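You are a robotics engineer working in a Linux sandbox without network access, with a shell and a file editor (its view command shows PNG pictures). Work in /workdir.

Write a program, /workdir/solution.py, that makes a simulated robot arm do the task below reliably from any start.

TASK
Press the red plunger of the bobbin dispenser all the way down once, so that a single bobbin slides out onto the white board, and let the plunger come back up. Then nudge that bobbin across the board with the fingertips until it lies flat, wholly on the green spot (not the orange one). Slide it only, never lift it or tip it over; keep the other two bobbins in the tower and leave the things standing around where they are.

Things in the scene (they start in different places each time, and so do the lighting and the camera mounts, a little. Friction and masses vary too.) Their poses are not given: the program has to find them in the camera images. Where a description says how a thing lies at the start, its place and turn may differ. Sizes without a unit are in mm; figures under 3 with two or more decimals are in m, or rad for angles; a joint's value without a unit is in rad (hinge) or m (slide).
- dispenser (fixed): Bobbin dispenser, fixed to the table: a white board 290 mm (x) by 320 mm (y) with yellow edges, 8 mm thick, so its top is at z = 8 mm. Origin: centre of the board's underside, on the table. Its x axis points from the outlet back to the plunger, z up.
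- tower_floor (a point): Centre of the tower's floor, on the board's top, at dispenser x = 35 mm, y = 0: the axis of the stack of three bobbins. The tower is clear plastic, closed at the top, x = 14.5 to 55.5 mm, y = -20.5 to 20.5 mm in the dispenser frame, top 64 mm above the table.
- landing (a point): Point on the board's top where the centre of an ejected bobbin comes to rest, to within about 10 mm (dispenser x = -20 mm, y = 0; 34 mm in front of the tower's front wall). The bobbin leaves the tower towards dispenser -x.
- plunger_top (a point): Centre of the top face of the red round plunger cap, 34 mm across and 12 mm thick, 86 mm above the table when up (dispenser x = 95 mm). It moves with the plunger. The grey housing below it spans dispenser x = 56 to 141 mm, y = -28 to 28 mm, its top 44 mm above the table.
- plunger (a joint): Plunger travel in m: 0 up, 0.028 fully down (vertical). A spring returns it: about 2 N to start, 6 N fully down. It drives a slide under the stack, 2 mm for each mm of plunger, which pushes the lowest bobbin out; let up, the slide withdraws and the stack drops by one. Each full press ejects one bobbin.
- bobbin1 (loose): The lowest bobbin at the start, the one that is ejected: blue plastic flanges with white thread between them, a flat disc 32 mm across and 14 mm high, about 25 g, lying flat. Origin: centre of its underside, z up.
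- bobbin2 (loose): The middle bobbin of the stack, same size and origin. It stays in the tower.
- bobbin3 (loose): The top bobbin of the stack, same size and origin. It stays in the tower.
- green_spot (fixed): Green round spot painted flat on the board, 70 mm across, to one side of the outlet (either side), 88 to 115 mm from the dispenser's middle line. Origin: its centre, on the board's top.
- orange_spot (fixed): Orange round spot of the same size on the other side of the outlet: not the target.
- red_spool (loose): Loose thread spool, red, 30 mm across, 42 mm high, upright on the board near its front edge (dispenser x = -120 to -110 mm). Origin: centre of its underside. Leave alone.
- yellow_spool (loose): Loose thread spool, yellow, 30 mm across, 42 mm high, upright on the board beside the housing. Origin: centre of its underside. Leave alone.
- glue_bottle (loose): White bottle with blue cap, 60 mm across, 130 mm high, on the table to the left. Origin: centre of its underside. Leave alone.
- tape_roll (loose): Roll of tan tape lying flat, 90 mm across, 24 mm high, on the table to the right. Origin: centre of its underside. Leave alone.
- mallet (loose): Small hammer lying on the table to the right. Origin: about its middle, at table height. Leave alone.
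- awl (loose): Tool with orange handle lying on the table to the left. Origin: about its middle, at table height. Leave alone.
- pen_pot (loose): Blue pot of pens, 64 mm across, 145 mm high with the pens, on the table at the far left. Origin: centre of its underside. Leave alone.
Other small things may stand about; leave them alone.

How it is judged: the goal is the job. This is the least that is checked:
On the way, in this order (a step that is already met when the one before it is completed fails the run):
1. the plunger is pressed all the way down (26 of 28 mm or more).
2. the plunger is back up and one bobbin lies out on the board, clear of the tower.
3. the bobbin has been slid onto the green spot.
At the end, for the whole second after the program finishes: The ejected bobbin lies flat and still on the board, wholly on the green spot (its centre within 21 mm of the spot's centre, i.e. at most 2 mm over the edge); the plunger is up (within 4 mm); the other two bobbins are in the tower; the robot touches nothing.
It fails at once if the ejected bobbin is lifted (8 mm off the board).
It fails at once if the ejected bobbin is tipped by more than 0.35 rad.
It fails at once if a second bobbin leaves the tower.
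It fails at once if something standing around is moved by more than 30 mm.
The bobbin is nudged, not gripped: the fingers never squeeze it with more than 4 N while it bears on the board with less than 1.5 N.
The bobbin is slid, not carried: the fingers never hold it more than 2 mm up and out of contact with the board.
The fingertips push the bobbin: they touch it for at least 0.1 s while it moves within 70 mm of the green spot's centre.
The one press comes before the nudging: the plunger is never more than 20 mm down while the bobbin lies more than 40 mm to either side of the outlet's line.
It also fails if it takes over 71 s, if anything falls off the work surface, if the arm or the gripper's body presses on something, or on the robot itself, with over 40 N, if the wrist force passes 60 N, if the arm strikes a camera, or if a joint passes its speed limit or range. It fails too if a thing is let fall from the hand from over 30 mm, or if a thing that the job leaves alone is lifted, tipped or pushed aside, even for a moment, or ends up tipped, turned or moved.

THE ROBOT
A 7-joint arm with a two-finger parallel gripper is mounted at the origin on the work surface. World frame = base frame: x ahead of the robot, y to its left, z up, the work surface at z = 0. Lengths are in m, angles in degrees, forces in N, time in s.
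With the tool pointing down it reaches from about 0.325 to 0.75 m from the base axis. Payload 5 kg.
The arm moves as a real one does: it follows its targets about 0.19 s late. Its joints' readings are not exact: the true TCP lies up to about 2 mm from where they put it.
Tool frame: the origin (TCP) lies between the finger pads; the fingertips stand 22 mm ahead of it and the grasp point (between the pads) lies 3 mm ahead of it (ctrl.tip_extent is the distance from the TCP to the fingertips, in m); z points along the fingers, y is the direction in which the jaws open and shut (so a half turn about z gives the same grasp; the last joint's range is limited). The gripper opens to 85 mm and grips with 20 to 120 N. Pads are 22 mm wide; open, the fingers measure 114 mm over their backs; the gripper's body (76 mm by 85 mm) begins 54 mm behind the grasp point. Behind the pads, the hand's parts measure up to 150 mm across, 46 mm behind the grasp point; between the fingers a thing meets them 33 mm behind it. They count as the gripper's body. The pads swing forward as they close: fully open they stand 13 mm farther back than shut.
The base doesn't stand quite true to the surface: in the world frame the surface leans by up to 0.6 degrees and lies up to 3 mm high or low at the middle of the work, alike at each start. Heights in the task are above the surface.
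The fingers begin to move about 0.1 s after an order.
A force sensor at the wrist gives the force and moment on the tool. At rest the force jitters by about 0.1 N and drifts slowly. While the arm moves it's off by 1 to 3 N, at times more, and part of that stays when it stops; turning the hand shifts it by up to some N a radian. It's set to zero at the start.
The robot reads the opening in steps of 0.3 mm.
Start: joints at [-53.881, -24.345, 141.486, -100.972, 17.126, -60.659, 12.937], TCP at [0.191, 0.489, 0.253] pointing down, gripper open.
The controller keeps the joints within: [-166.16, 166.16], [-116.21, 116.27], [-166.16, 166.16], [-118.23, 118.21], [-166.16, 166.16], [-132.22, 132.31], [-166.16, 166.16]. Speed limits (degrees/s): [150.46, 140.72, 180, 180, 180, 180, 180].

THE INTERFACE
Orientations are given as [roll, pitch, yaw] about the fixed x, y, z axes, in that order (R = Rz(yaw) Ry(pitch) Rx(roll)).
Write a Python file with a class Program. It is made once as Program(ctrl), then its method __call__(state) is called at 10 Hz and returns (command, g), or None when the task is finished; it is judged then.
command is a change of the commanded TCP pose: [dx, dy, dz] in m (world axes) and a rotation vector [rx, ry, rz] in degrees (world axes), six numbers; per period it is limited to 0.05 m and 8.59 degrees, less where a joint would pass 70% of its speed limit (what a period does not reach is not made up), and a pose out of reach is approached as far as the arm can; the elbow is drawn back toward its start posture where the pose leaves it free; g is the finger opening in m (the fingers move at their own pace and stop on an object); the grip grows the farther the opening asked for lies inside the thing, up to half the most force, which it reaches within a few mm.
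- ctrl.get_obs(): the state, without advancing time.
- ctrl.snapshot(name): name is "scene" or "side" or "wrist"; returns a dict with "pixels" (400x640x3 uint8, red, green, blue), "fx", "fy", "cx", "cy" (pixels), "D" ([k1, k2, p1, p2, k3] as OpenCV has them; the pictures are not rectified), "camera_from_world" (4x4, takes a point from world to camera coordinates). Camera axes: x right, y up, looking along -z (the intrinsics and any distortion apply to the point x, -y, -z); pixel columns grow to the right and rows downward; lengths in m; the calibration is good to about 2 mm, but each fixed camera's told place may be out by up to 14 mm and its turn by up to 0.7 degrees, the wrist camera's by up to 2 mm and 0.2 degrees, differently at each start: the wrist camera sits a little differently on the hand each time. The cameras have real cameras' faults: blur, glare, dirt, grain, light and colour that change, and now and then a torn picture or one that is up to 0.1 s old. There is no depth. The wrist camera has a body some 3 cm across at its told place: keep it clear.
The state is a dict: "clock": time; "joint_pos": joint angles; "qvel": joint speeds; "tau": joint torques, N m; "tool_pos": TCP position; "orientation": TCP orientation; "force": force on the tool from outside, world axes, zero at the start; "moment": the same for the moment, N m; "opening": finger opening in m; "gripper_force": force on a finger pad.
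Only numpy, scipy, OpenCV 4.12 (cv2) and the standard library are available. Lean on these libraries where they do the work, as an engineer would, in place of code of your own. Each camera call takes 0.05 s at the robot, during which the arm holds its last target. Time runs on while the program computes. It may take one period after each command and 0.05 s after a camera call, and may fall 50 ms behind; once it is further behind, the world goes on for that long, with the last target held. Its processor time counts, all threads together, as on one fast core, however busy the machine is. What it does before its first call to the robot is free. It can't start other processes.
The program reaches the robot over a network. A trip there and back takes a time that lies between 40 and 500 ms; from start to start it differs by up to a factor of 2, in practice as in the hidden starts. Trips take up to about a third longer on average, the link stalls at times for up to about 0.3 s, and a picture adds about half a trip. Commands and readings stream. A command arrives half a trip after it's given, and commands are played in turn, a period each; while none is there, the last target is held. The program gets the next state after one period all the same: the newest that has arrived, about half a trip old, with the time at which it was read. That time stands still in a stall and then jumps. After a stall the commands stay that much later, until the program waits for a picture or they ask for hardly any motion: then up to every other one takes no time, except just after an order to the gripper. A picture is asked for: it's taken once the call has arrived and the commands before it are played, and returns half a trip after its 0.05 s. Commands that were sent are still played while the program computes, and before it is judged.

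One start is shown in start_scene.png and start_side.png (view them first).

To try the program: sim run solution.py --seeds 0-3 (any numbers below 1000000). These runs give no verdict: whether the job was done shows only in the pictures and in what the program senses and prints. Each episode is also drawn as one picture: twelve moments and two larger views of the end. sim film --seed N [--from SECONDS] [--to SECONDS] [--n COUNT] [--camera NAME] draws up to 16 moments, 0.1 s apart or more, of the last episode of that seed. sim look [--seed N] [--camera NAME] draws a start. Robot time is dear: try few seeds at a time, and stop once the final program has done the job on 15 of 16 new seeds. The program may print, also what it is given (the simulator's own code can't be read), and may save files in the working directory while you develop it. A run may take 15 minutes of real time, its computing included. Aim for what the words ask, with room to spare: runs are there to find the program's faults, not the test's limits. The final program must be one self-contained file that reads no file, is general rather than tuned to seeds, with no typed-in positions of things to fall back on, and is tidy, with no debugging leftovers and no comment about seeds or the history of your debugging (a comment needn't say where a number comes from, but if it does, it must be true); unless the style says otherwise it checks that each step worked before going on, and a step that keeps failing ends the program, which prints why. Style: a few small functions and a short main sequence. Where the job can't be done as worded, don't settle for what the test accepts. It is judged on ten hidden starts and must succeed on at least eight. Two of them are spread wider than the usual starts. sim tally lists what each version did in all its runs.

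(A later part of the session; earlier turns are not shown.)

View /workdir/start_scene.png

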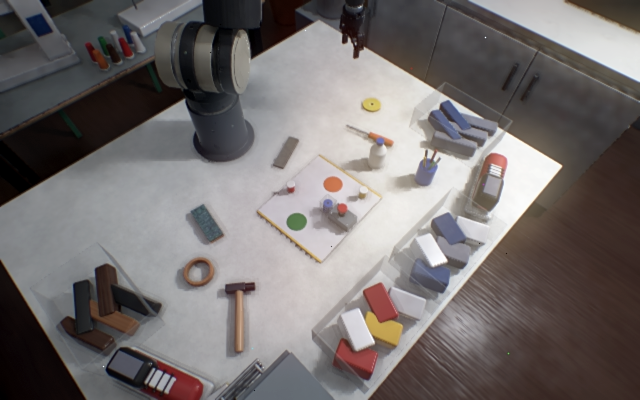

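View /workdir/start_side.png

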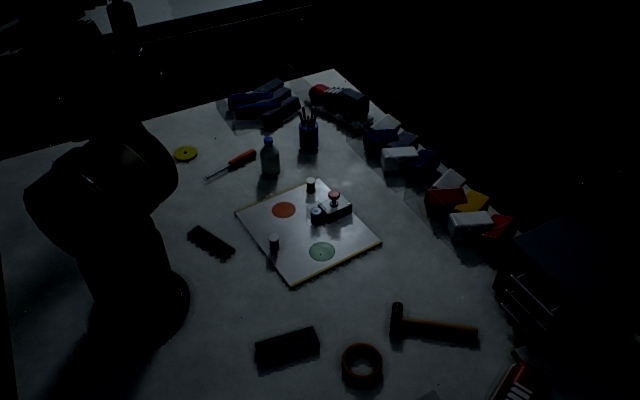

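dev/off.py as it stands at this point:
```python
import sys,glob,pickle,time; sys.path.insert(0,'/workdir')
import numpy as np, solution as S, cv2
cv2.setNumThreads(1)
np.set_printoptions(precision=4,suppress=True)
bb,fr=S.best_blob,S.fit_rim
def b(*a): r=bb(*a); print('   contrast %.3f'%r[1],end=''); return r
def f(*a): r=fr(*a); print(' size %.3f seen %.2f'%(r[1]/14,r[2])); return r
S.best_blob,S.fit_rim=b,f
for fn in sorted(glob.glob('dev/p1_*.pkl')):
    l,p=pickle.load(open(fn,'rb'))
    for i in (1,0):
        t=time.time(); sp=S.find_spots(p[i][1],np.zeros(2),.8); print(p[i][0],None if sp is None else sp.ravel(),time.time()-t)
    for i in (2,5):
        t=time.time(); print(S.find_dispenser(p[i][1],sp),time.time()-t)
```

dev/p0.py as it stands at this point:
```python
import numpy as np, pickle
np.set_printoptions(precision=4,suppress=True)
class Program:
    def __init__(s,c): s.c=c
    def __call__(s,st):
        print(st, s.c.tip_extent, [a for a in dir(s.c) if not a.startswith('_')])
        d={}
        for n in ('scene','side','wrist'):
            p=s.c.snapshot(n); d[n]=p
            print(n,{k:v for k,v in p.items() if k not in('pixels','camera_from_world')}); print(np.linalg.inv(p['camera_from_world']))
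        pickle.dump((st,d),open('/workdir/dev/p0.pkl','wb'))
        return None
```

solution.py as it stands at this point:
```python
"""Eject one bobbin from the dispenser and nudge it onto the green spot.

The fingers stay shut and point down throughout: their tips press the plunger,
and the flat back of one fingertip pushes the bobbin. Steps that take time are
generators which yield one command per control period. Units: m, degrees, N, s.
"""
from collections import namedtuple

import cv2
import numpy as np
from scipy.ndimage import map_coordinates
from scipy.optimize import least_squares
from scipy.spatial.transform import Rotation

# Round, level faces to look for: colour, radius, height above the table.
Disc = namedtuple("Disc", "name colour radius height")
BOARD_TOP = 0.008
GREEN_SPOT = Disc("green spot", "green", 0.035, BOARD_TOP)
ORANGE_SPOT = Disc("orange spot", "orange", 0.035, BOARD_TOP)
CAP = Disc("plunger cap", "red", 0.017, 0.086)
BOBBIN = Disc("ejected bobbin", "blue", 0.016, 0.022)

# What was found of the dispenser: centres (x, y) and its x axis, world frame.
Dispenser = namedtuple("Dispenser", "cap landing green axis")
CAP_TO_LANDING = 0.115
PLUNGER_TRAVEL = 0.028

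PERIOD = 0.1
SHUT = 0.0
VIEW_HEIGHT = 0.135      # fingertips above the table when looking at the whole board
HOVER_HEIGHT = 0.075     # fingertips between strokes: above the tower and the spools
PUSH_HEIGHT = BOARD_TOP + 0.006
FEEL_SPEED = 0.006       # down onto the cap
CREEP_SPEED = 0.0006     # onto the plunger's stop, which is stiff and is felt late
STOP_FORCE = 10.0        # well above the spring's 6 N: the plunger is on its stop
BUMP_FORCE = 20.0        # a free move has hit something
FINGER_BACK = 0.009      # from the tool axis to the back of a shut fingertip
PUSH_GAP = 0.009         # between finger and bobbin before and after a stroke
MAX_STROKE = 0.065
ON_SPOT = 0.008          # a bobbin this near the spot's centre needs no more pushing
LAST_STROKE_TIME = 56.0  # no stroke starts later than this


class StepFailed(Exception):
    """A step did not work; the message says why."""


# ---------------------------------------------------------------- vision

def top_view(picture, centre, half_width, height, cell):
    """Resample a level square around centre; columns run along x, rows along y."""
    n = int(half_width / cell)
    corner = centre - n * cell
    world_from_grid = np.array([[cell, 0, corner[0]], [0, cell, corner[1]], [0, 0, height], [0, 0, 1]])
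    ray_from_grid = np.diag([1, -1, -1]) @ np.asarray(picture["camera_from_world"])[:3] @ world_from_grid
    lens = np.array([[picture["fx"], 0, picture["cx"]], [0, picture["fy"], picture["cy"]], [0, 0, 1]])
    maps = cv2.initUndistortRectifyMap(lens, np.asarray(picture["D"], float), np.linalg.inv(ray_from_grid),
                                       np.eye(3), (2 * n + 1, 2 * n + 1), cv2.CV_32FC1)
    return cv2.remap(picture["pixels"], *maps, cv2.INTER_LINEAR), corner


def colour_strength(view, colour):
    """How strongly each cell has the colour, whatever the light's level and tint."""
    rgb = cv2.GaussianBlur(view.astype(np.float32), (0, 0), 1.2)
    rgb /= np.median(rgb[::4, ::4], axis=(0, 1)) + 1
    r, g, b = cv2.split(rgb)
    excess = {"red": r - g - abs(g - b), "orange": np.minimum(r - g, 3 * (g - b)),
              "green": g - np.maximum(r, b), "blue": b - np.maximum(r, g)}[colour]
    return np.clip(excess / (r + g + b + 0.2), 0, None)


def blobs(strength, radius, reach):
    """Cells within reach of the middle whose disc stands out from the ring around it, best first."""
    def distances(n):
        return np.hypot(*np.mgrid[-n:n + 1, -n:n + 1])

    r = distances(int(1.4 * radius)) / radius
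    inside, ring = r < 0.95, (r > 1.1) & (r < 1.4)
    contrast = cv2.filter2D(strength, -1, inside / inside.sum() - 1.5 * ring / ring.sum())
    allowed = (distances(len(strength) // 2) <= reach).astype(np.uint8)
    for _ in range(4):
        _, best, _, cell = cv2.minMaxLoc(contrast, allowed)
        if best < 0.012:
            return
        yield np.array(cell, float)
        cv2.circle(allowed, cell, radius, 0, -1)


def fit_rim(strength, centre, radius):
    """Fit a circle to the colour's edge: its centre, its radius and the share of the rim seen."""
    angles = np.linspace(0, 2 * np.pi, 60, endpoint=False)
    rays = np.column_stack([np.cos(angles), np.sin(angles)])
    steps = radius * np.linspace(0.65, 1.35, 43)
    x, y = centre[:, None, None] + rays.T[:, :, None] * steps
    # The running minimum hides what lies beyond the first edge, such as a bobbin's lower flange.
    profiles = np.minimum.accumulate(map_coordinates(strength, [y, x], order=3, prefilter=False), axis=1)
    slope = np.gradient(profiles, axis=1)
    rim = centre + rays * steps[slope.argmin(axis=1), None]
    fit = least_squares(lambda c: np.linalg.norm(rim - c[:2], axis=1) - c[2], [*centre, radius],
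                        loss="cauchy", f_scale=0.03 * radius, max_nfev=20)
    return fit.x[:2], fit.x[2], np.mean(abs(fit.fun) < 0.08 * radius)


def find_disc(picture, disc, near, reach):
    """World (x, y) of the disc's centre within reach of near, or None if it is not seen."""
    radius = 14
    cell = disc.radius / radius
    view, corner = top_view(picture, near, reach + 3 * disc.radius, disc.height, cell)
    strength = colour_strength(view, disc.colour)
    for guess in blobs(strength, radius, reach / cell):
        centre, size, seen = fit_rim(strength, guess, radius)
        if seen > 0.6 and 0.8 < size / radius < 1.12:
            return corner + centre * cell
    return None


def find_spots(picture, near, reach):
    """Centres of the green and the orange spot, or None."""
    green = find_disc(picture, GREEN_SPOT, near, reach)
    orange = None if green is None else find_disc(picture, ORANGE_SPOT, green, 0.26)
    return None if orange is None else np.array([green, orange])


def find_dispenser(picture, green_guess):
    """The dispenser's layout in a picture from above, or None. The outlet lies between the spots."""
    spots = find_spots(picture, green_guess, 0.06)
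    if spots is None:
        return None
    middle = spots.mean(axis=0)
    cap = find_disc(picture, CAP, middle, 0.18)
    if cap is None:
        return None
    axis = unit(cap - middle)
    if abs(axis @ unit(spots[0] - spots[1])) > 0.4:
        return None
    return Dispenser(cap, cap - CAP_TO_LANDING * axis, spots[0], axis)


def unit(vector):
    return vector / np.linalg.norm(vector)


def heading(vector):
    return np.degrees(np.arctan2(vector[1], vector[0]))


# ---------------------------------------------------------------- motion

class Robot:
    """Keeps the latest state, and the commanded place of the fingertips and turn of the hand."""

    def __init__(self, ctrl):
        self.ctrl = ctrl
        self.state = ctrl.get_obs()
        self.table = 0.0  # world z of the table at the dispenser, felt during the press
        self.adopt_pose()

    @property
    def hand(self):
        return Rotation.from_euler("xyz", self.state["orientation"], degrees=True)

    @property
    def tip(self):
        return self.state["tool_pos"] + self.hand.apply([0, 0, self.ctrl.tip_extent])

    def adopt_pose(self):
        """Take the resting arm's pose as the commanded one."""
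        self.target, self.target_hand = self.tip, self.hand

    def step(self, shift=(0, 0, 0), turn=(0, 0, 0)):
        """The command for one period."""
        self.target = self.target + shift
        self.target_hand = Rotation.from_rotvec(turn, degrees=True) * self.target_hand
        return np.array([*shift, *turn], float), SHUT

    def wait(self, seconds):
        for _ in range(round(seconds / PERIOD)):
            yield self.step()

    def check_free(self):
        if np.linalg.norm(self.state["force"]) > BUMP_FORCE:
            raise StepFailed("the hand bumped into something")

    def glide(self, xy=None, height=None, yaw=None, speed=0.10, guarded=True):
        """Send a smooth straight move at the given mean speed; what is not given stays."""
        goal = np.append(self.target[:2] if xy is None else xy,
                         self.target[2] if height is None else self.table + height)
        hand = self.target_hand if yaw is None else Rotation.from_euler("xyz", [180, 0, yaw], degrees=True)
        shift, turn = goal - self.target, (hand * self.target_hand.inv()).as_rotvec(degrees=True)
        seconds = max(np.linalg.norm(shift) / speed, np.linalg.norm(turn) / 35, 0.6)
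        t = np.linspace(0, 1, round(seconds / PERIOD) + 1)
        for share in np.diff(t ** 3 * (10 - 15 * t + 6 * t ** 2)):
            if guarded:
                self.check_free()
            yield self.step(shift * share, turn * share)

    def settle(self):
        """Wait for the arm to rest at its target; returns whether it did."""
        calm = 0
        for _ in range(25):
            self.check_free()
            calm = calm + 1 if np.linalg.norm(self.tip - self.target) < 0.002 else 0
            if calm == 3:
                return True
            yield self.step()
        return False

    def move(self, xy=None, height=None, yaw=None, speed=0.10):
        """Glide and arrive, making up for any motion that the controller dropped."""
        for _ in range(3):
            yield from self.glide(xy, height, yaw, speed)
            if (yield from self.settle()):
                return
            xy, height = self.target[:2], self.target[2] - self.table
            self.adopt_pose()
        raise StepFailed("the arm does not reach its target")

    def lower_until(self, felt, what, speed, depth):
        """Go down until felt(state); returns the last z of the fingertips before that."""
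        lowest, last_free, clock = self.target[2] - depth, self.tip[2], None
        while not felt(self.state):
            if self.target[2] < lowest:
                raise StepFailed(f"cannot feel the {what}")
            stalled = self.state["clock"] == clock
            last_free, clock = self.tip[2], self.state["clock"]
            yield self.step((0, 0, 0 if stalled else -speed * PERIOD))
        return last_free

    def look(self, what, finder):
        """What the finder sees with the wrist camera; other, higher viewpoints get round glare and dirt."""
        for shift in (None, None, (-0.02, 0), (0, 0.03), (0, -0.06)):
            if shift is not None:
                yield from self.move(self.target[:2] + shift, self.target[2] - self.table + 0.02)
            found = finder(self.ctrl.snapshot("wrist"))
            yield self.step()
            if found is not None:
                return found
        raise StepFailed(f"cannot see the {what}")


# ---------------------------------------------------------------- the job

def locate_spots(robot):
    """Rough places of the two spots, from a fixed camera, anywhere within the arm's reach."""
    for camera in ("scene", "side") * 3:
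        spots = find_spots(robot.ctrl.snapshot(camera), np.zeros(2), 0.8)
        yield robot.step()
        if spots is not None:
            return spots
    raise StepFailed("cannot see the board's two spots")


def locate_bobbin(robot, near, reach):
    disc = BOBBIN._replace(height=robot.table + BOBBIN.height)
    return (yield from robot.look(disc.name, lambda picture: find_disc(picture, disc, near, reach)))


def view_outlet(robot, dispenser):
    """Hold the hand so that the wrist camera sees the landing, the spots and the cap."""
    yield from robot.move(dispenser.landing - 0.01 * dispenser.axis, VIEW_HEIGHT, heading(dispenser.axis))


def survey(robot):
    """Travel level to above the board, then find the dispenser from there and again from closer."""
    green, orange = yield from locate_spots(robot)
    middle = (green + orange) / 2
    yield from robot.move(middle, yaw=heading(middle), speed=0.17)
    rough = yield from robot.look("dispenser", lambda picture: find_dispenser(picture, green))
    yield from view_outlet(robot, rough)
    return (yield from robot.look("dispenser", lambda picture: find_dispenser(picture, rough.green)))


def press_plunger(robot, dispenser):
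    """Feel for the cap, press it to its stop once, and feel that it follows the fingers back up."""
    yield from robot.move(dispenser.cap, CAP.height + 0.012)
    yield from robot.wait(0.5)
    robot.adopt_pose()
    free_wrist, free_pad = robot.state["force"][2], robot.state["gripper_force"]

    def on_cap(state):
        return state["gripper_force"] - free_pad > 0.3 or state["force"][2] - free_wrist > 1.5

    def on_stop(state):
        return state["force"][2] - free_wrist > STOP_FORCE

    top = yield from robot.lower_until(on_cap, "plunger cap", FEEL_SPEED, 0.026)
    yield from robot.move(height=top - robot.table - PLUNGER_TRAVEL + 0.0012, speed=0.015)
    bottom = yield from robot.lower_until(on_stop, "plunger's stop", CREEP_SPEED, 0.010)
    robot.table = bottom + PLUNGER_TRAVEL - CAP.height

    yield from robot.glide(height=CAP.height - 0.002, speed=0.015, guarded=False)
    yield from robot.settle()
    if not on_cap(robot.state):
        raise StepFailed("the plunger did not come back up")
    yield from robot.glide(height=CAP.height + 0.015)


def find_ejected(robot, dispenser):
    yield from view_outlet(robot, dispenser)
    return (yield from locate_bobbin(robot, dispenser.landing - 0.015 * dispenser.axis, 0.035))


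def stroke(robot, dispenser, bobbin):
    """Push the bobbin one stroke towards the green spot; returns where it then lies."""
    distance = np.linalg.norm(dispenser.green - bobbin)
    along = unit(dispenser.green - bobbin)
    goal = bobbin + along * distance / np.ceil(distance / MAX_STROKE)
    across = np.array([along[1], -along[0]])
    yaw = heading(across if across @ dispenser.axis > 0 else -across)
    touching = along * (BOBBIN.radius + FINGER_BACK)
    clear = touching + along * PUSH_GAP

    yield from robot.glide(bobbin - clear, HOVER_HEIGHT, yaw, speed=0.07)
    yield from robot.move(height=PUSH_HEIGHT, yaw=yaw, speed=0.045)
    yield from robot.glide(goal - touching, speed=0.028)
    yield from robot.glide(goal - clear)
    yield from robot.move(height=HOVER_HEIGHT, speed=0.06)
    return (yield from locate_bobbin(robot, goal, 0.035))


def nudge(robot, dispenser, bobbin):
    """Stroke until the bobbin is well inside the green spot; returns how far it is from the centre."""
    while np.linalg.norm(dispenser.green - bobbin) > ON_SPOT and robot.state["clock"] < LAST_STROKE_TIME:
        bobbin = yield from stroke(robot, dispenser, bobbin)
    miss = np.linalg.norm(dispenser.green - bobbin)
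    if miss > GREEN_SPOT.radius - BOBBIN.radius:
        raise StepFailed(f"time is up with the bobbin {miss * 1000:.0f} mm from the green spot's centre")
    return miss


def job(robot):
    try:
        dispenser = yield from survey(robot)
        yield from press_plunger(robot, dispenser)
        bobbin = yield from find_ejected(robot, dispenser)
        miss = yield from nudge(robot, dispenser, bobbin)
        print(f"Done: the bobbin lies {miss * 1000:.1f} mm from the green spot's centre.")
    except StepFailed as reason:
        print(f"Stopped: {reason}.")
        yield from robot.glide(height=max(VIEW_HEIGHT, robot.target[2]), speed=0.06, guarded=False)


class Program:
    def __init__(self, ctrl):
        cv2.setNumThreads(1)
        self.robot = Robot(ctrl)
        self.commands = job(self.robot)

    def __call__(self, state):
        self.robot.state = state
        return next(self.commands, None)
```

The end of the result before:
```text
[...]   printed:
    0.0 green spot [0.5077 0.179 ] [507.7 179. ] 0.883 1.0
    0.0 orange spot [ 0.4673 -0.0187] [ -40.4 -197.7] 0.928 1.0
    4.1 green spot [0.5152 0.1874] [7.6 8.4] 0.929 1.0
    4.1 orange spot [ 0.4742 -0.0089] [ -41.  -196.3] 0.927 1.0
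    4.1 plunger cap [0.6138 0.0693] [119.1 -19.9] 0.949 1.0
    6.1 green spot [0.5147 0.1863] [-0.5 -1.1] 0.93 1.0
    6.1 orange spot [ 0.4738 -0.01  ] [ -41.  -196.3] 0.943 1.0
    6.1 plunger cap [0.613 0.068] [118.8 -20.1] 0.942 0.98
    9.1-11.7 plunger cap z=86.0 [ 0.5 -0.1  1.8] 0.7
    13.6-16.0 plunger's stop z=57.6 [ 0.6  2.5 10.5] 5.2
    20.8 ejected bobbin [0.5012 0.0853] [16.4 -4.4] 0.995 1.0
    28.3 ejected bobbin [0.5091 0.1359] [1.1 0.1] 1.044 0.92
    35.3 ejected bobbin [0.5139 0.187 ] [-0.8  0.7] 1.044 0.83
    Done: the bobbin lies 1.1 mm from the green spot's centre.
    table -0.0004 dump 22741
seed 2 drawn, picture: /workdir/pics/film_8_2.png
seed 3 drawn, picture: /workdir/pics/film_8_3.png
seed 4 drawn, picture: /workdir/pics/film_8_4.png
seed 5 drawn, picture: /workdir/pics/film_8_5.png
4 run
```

```bash
cd /workdir; cat > dev/stat.py <<'E'
import sys,glob,pickle,numpy as np
np.set_printoptions(precision=0,suppress=True,linewidth=200)
for k in sys.argv[1:]:
    L=pickle.load(open('dev/r_%s.pkl'%k,'rb')); lg=L['log']
    q=np.array([s['joint_pos'] for s,_,_ in lg]); F=np.array([s['force'] for s,_,_ in lg]); z=np.array([t[2] for _,_,t in lg]); g=np.array([s['gripper_force'] for s,_,_ in lg])
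    i=F[:,2].argmax(); i+=np.argmax(z[i:]>.12)
    print(k,'max|q|',abs(q).max(0),'after press: dF %.1f pad %.1f zmin %.1f'%(np.linalg.norm(F[i:]-np.median(F[i:],0),axis=1).max(),g[i:].max(),z.min()*1000))
E
python3 dev/stat.py 43452 40571 73362 22741; sim film --seed 4 --from 24 --to 30 --n 12 --camera wrist; sim tally
```

View /workdir/pics/film_8_4.png

```text
43452 max|q| [142.  57. 159. 116.  30.  64.  17.] after press: dF 1.8 pad 0.5 zmin 13.2
40571 max|q| [154.  56. 160. 118.  44.  67.  23.] after press: dF 1.5 pad 0.4 zmin 12.0
73362 max|q| [148.  59. 160. 116.  30.  66.  33.] after press: dF 1.8 pad 0.5 zmin 12.5
22741 max|q| [134.  51. 160. 118.  35.  61.  29.] after press: dF 1.9 pad 0.2 zmin 13.3
picture: /workdir/pics/part_0_4.png
version 1, dev/p0.py: 1 runs, on seeds 1; peak wrist force 0 N, highest fall 0 mm, largest shift of a thing to be left alone 0 mm
version 2, dev/p1.py: 2 runs, on seeds 1-2; peak wrist force 1 N, highest fall 0 mm, largest shift of a thing to be left alone 0 mm
version 3, dev/dbg.py: 1 runs, on seeds 1; peak wrist force 32 N, highest fall 0 mm, largest shift of a thing to be left alone 0 mm
version 4, dev/dbg.py: 4 runs, on seeds 2-5; peak wrist force 17 N, highest fall 0 mm, largest shift of a thing to be left alone 0 mm
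The program as it stands hasn't run.
```

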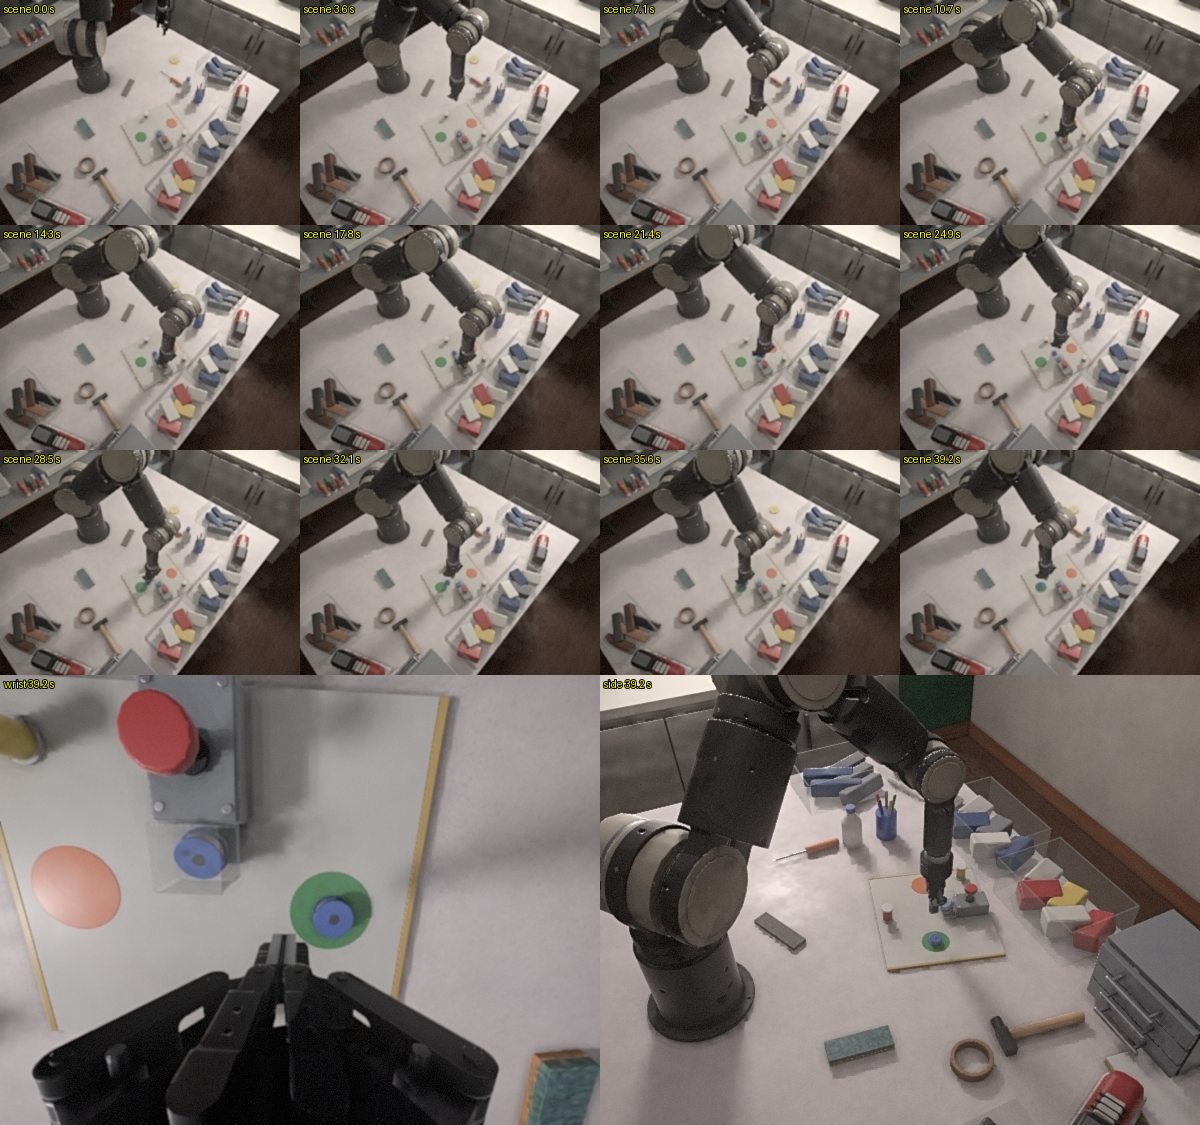

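View /workdir/pics/part_0_4.png

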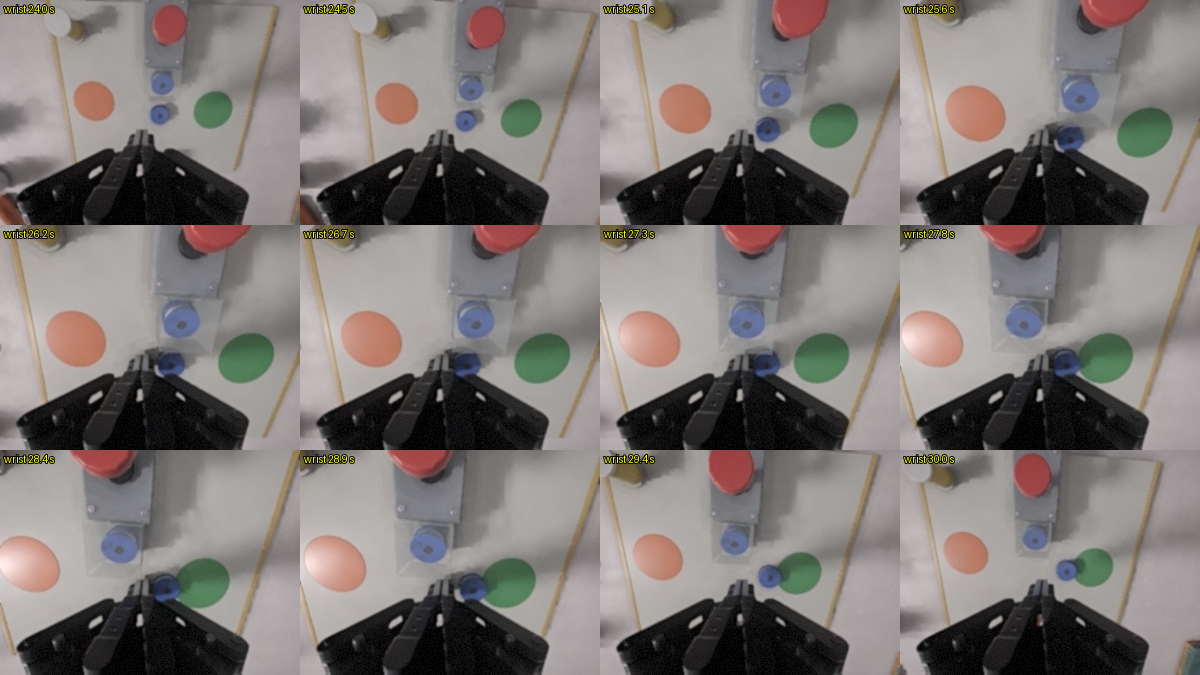

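```bash
cd /workdir; python3 - <<'E'
s=open('solution.py').read()
def between(a,b,new):
    global s
    i=s.index(a); j=s.index(b,i); s=s[:i]+new+s[j:]
def rep(a,b):
    global s
    assert s.count(a)==1,a; s=s.replace(a,b)
between('def view_outlet','def press_plunger','''def survey(robot):
    """Travel level to above the board and find the dispenser from there."""
    green, orange = yield from locate_spots(robot)
    start, middle = robot.target[:2], (green + orange) / 2
    # A straight path would pass too near the base for the elbow's range.
    via = unit(unit(start) + unit(middle)) * max(np.linalg.norm(start), np.linalg.norm(middle))
    yield from robot.glide(via, yaw=heading(via), speed=0.16)
    yield from robot.move(middle, yaw=heading(middle), speed=0.16)
    return (yield from robot.look("dispenser", lambda picture: find_dispenser(picture, green)))


''')
rep("robot.move(dispenser.cap, CAP.height + 0.012)","robot.move(dispenser.cap, CAP.height + 0.012, heading(dispenser.axis), speed=0.08)")
rep(''' > 0.3 or state["force"][2] - free_wrist > 1.5''',' > TOUCH_FORCE')
rep("STOP_FORCE = 10.0 ","TOUCH_FORCE = 0.3        # on a finger pad; the spring's preload puts about 1 N on each\nSTOP_FORCE = 10.0 ")
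rep('''    yield from view_outlet(robot, dispenser)
''','''    """Look down on the landing; returns where the bobbin lies."""
    yield from robot.move(dispenser.landing - 0.01 * dispenser.axis, VIEW_HEIGHT)
''')
rep("(-0.02, 0), (0, 0.03), (0, -0.06)","(-0.035, 0), (0, 0.05), (0, -0.10)")
rep("56.0","54.0")
rep("looking at the whole board","looking at the landing")
open('solution.py','w').write(s)
E
cat solution.py - > dev/p2.py <<'E'

np.set_printoptions(precision=1,suppress=True,linewidth=200)
def job(r):
    def rep(n): print(n,'%.1f'%r.state['clock'],(r.tip-r.target)*1000,r.state['orientation'],r.state['joint_pos'])
    yield from r.glide((.5,.25),yaw=27,speed=.16)
    for xy,h,yaw,v in [((.6,-.2),.23,-18,.16),((.70,-.22),.17,20,.08),((.70,-.22),.14,20,.02),((.41,.0),.135,0,.1),((.41,-.03),.09,20,.045),((.39,.03),.09,20,.028)]:
        yield from r.glide(xy,h,yaw,v); ok=yield from r.settle(); rep(ok)
E
sim run dev/p2.py --seeds 2
for s in $(seq 20 39); do sim look --seed $s --camera scene; done > dev/looks.txt
cat > dev/off.py <<'E'
import sys,glob,pickle; sys.path.insert(0,'/workdir')
import numpy as np, solution as S, cv2
p=pickle.load(open('dev/p0.pkl','rb'))[1]['scene']
for l in open('dev/looks.txt'):
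    q=dict(p,pixels=cv2.imread(l.split()[-1])[...,::-1].copy()); r=S.find_spots(q,np.zeros(2),.8)
    print(l.split()[-1][-11:],None if r is None else (r.mean(0).round(3),np.linalg.norm(r[0]-r[1]).round(3)))
g=np.random.default_rng(0)
D={'plain':lambda a:a,'noise':lambda a:a+g.normal(0,14,a.shape),'dark':lambda a:a*.3+g.normal(0,3,a.shape),'bright':lambda a:a*1.8,'haze':lambda a:a*.5+110,'warm':lambda a:a*[1.2,1,.65],'cold':lambda a:a*[.7,1,1.25],'blur':lambda a:cv2.GaussianBlur(a,(0,0),2)}
for n,f in D.items():
    res={}
    for fn in glob.glob('dev/r_*.pkl'):
        L=pickle.load(open(fn,'rb'))
        for i,d,near,reach,r in L['calls']:
            if r is None or 'stack' in d[0]: continue
            q=dict(L['pics'][i]); q['pixels']=np.clip(f(q['pixels'].astype(float)),0,255).astype('u1')
            x=S.find_disc(q,S.Disc(*d),near,reach); res.setdefault(d[1]+('0' if i==0 else ''),[]).append(np.nan if x is None else np.linalg.norm(x-r)*1000)
    print(n,{k:'%d/%d miss, %.1f'%(np.isnan(v).sum(),len(v),np.nanmax(v+[0])) for k,v in res.items()})
E
mv dev/stat.py dev/summ.py; python3 dev/off.py
```

```text
seed 2: ran (22.54 s)
  peaks (forces smoothed over 0.04 s; joint_speed as a share of its limit): {'wrist_N': 0.58, 'joint_speed': 0.64}
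  printed:
    True 5.8 [ 0.3  1.  -0. ] [-180.     0.   -17.9] [-154.5  -42.5  143.1  -74.2   25.4  -71.3    5.9]
    True 8.4 [ 0.  -0.  -0.1] [-180.    0.   20.] [-165.6  -61.4  147.1  -45.9   29.1  -78.6  -29.1]
    True 10.3 [ 0.1 -0.   0.4] [180.  -0.  20.] [-165.3  -62.7  147.7  -48.5   29.5  -75.   -29.8]
    True 14.4 [0.7 1.5 0.9] [-179.8   -0.1    0.1] [-118.3  -87.9   81.9 -118.2   84.5  -96.3  -57.1]
    True 16.2 [0.9 1.4 1.1] [-179.9   -0.2   20. ] [-131.3 -109.4   68.4 -118.2   98.6 -117.7  -83.6]
    False 21.0 [6.4 0.2 3.8] [-179.9    0.4   20. ] [-129.1 -116.2   57.  -118.2  101.5 -129.9  -75.4]
seed 2 drawn, picture: /workdir/pics/film_9_2.png
1 run
/look_9.png (array([ 0.451, -0.064]), np.float64(0.19))
look_10.png (array([ 0.49 , -0.114]), np.float64(0.181))
look_11.png (array([ 0.529, -0.001]), np.float64(0.19))
look_12.png (array([0.595, 0.166]), np.float64(0.222))
look_13.png (array([0.508, 0.011]), np.float64(0.211))
look_14.png (array([ 0.488, -0.008]), np.float64(0.196))
look_15.png (array([ 0.475, -0.031]), np.float64(0.184))
look_16.png (array([ 0.527, -0.129]), np.float64(0.201))
look_17.png (array([0.505, 0.065]), np.float64(0.214))
look_18.png (array([ 0.517, -0.02 ]), np.float64(0.186))
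look_19.png (array([ 0.532, -0.108]), np.float64(0.217))
look_20.png (array([ 0.53 , -0.068]), np.float64(0.186))
look_21.png (array([0.465, 0.031]), np.float64(0.218))
look_22.png (array([0.512, 0.098]), np.float64(0.194))
look_23.png (array([0.551, 0.031]), np.float64(0.205))
look_24.png (array([0.437, 0.092]), np.float64(0.202))
look_25.png (array([ 0.455, -0.103]), np.float64(0.19))
look_26.png (array([ 0.536, -0.051]), np.float64(0.206))
look_27.png (array([ 0.511, -0.124]), np.float64(0.202))
look_28.png (array([ 0.49 , -0.047]), np.float64(0.206))
plain {'green0': '0/5 miss, 0.0', 'orange0': '0/5 miss, 0.0', 'green': '0/10 miss, 0.0', 'red': '0/11 miss, 0.0', 'blue': '0/16 miss, 0.0', 'orange': '0/8 miss, 0.0'}
noise {'green0': '0/5 miss, 1.7', 'orange0': '0/5 miss, 0.8', 'green': '0/10 miss, 0.3', 'red': '0/11 miss, 0.4', 'blue': '1/16 miss, 0.7', 'orange': '0/8 miss, 0.6'}
dark {'green0': '0/5 miss, 0.5', 'orange0': '0/5 miss, 0.7', 'green': '0/10 miss, 0.3', 'red': '0/11 miss, 0.2', 'blue': '0/16 miss, 0.7', 'orange': '0/8 miss, 0.4'}
bright {'green0': '0/5 miss, 2.4', 'orange0': '1/5 miss, 1.0', 'green': '0/10 miss, 0.3', 'red': '0/11 miss, 0.5', 'blue': '0/16 miss, 1.5', 'orange': '0/8 miss, 0.7'}
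haze {'green0': '0/5 miss, 1.3', 'orange0': '0/5 miss, 1.1', 'green': '0/10 miss, 0.3', 'red': '0/11 miss, 0.3', 'blue': '0/16 miss, 3.6', 'orange': '0/8 miss, 0.3'}
warm {'green0': '0/5 miss, 2.7', 'orange0': '0/5 miss, 0.3', 'green': '0/10 miss, 0.1', 'red': '0/11 miss, 0.0', 'blue': '0/16 miss, 0.2', 'orange': '0/8 miss, 0.2'}
cold {'green0': '0/5 miss, 1.4', 'orange0': '0/5 miss, 0.1', 'green': '0/10 miss, 0.1', 'red': '0/11 miss, 0.0', 'blue': '0/16 miss, 0.1', 'orange': '0/8 miss, 1.0'}
blur {'green0': '1/5 miss, 1.3', 'orange0': '0/5 miss, 1.1', 'green': '0/10 miss, 0.1', 'red': '0/11 miss, 0.3', 'blue': '0/16 miss, 1.9', 'orange': '0/8 miss, 0.2'}
```

```bash
cd /workdir; cat > dev/kin.py <<'E'
import glob,pickle,numpy as np
from scipy.spatial.transform import Rotation as R
from scipy.optimize import least_squares
import itertools
np.set_printoptions(precision=4,suppress=True,linewidth=200)
S=[s for f in glob.glob('dev/r_*.pkl') for s,_,_ in pickle.load(open(f,'rb'))['log'][::3]]
q=np.radians([s['joint_pos'] for s in S]); P=np.array([s['tool_pos'] for s in S]); O=R.from_euler('xyz',[s['orientation'] for s in S],degrees=True)
def chain(ax,q):
    r=R.identity(len(q)); out=[r]
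    for i in range(7): r=r*R.from_rotvec(q[:,i:i+1]*ax[i]); out.append(r)
    return out
best=[]
I=np.eye(3)
for sg in itertools.product([1,-1],repeat=7):
  for h in itertools.product([0,1],repeat=3):
    ax=np.array([I[2],I[h[0]],I[2],I[h[1]],I[2],I[h[2]],I[2]])*np.array(sg)[:,None]
    d=chain(ax,q[::15])[-1].inv()*O[::15]; best.append(((d*d.mean().inv()).magnitude().mean(),ax))
e,ax=min(best,key=lambda b:b[0]); print(e,ax.tolist())
def A(q): return np.concatenate([r.as_matrix() for r in chain(ax,q)],2)
x=np.linalg.lstsq(A(q).reshape(-1,24),P.ravel(),rcond=1e-6)[0]; print(x.reshape(8,3),abs(A(q)@x-P).max())
for qq in ([-129.1,-116.2,57,-118.2,101.5,-129.9,-75.4],[-118.3,-87.9,81.9,-118.2,84.5,-96.3,-57.1]): print(A(np.radians([qq]))@x)
r=np.hypot(P[:,0],P[:,1])
for k in np.argsort(r):
    if P[k,2]<.04 and k%3==0: print(r[k].round(3),np.degrees(q[k]).round())
E
python3 dev/kin.py
```

View /workdir/pics/film_9_2.png

```text
4.1434636450533977e-16 [[0.0, 0.0, 1.0], [0.0, 1.0, 0.0], [0.0, 0.0, 1.0], [-0.0, -1.0, -0.0], [0.0, 0.0, 1.0], [-0.0, -1.0, -0.0], [0.0, 0.0, 1.0]]
[[-0.      0.      0.1813]
 [ 0.      0.0553  0.1813]
 [ 0.      0.0553  0.2106]
 [ 0.     -0.0478  0.2106]
 [-0.     -0.0478  0.1701]
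 [ 0.     -0.0346  0.1701]
 [-0.     -0.0346  0.1755]
 [-0.     -0.      0.1755]] 1.0547118733938987e-15
[[0.3967 0.0298 0.1156]]
[[0.4103 0.0018 0.1579]]
0.482 [-135.  -44.  159. -115.   33.  -27.  -15.]
0.485 [-136.  -44.  159. -115.   33.  -27.  -16.]
0.498 [-141.  -45.  160. -112.   31.  -28.  -19.]
0.498 [-141.  -45.  160. -112.   31.  -28.  -19.]
0.498 [-142.  -45.  160. -112.   31.  -28.  -20.]
0.499 [-128.  -45.  160. -112.   30.  -28.   18.]
0.5 [-142.  -45.  160. -112.   31.  -29.  -19.]
0.504 [-144.  -45.  160. -111.   30.  -29.  -21.]
0.505 [-126.  -45.  159. -111.   31.  -29.   20.]
0.514 [-123.  -46.  159. -109.   31.  -30.   22.]
0.516 [-123.  -46.  159. -109.   31.  -31.   21.]
0.516 [-122.  -46.  158. -109.   31.  -31.   23.]
0.517 [-123.  -46.  159. -109.   31.  -31.   22.]
0.517 [-148.  -46.  160. -109.   29.  -31.  -24.]
0.52 [-148.  -46.  160. -108.   29.  -31.  -24.]
0.529 [-139.  -48.  158. -106.   31.  -32.   -7.]
0.532 [-141.  -48.  158. -106.   31.  -32.   -8.]
0.532 [-119.  -48.  158. -105.   31.  -33.   25.]
0.536 [-118.  -48.  158. -105.   31.  -33.   26.]
0.54 [-146.  -48.  159. -104.   29.  -33.  -11.]
0.542 [-146.  -48.  159. -104.   29.  -33.  -12.]
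0.542 [-147.  -48.  159. -104.   29.  -34.  -12.]
0.543 [-147.  -48.  159. -103.   29.  -34.  -12.]
0.55 [-150.  -49.  159. -102.   28.  -34.  -14.]
0.558 [-139.  -49.  159. -100.   28.  -36.    3.]
0.558 [-137.  -49.  159. -100.   28.  -36.    5.]
0.558 [-133.  -50.  158. -100.   29.  -36.    8.]
0.559 [-133.  -50.  158. -100.   29.  -36.    9.]
0.559 [-134.  -50.  158. -100.   29.  -36.    8.]
0.559 [-133.  -50.  158. -100.   29.  -36.    8.]
0.561 [-154.  -49.  159. -100.   27.  -36.  -16.]
0.562 [-154.  -50.  160. -100.   27.  -36.  -16.]
0.563 [-129.  -50.  158.  -99.   29.  -37.   12.]
0.566 [-128.  -51.  157.  -98.   30.  -37.   13.]
0.567 [-145.  -50.  160.  -98.   26.  -37.   15.]
0.572 [-142.  -50.  159.  -97.   27.  -37.   17.]
0.575 [-140.  -51.  160.  -97.   26.  -37.   19.]
0.576 [-140.  -50.  160.  -97.   26.  -38.   19.]
0.577 [-140.  -51.  159.  -96.   27.  -38.   19.]
0.586 [-137.  -52.  160.  -94.   26.  -39.   23.]
0.588 [-136.  -52.  160.  -94.   25.  -39.   24.]
```

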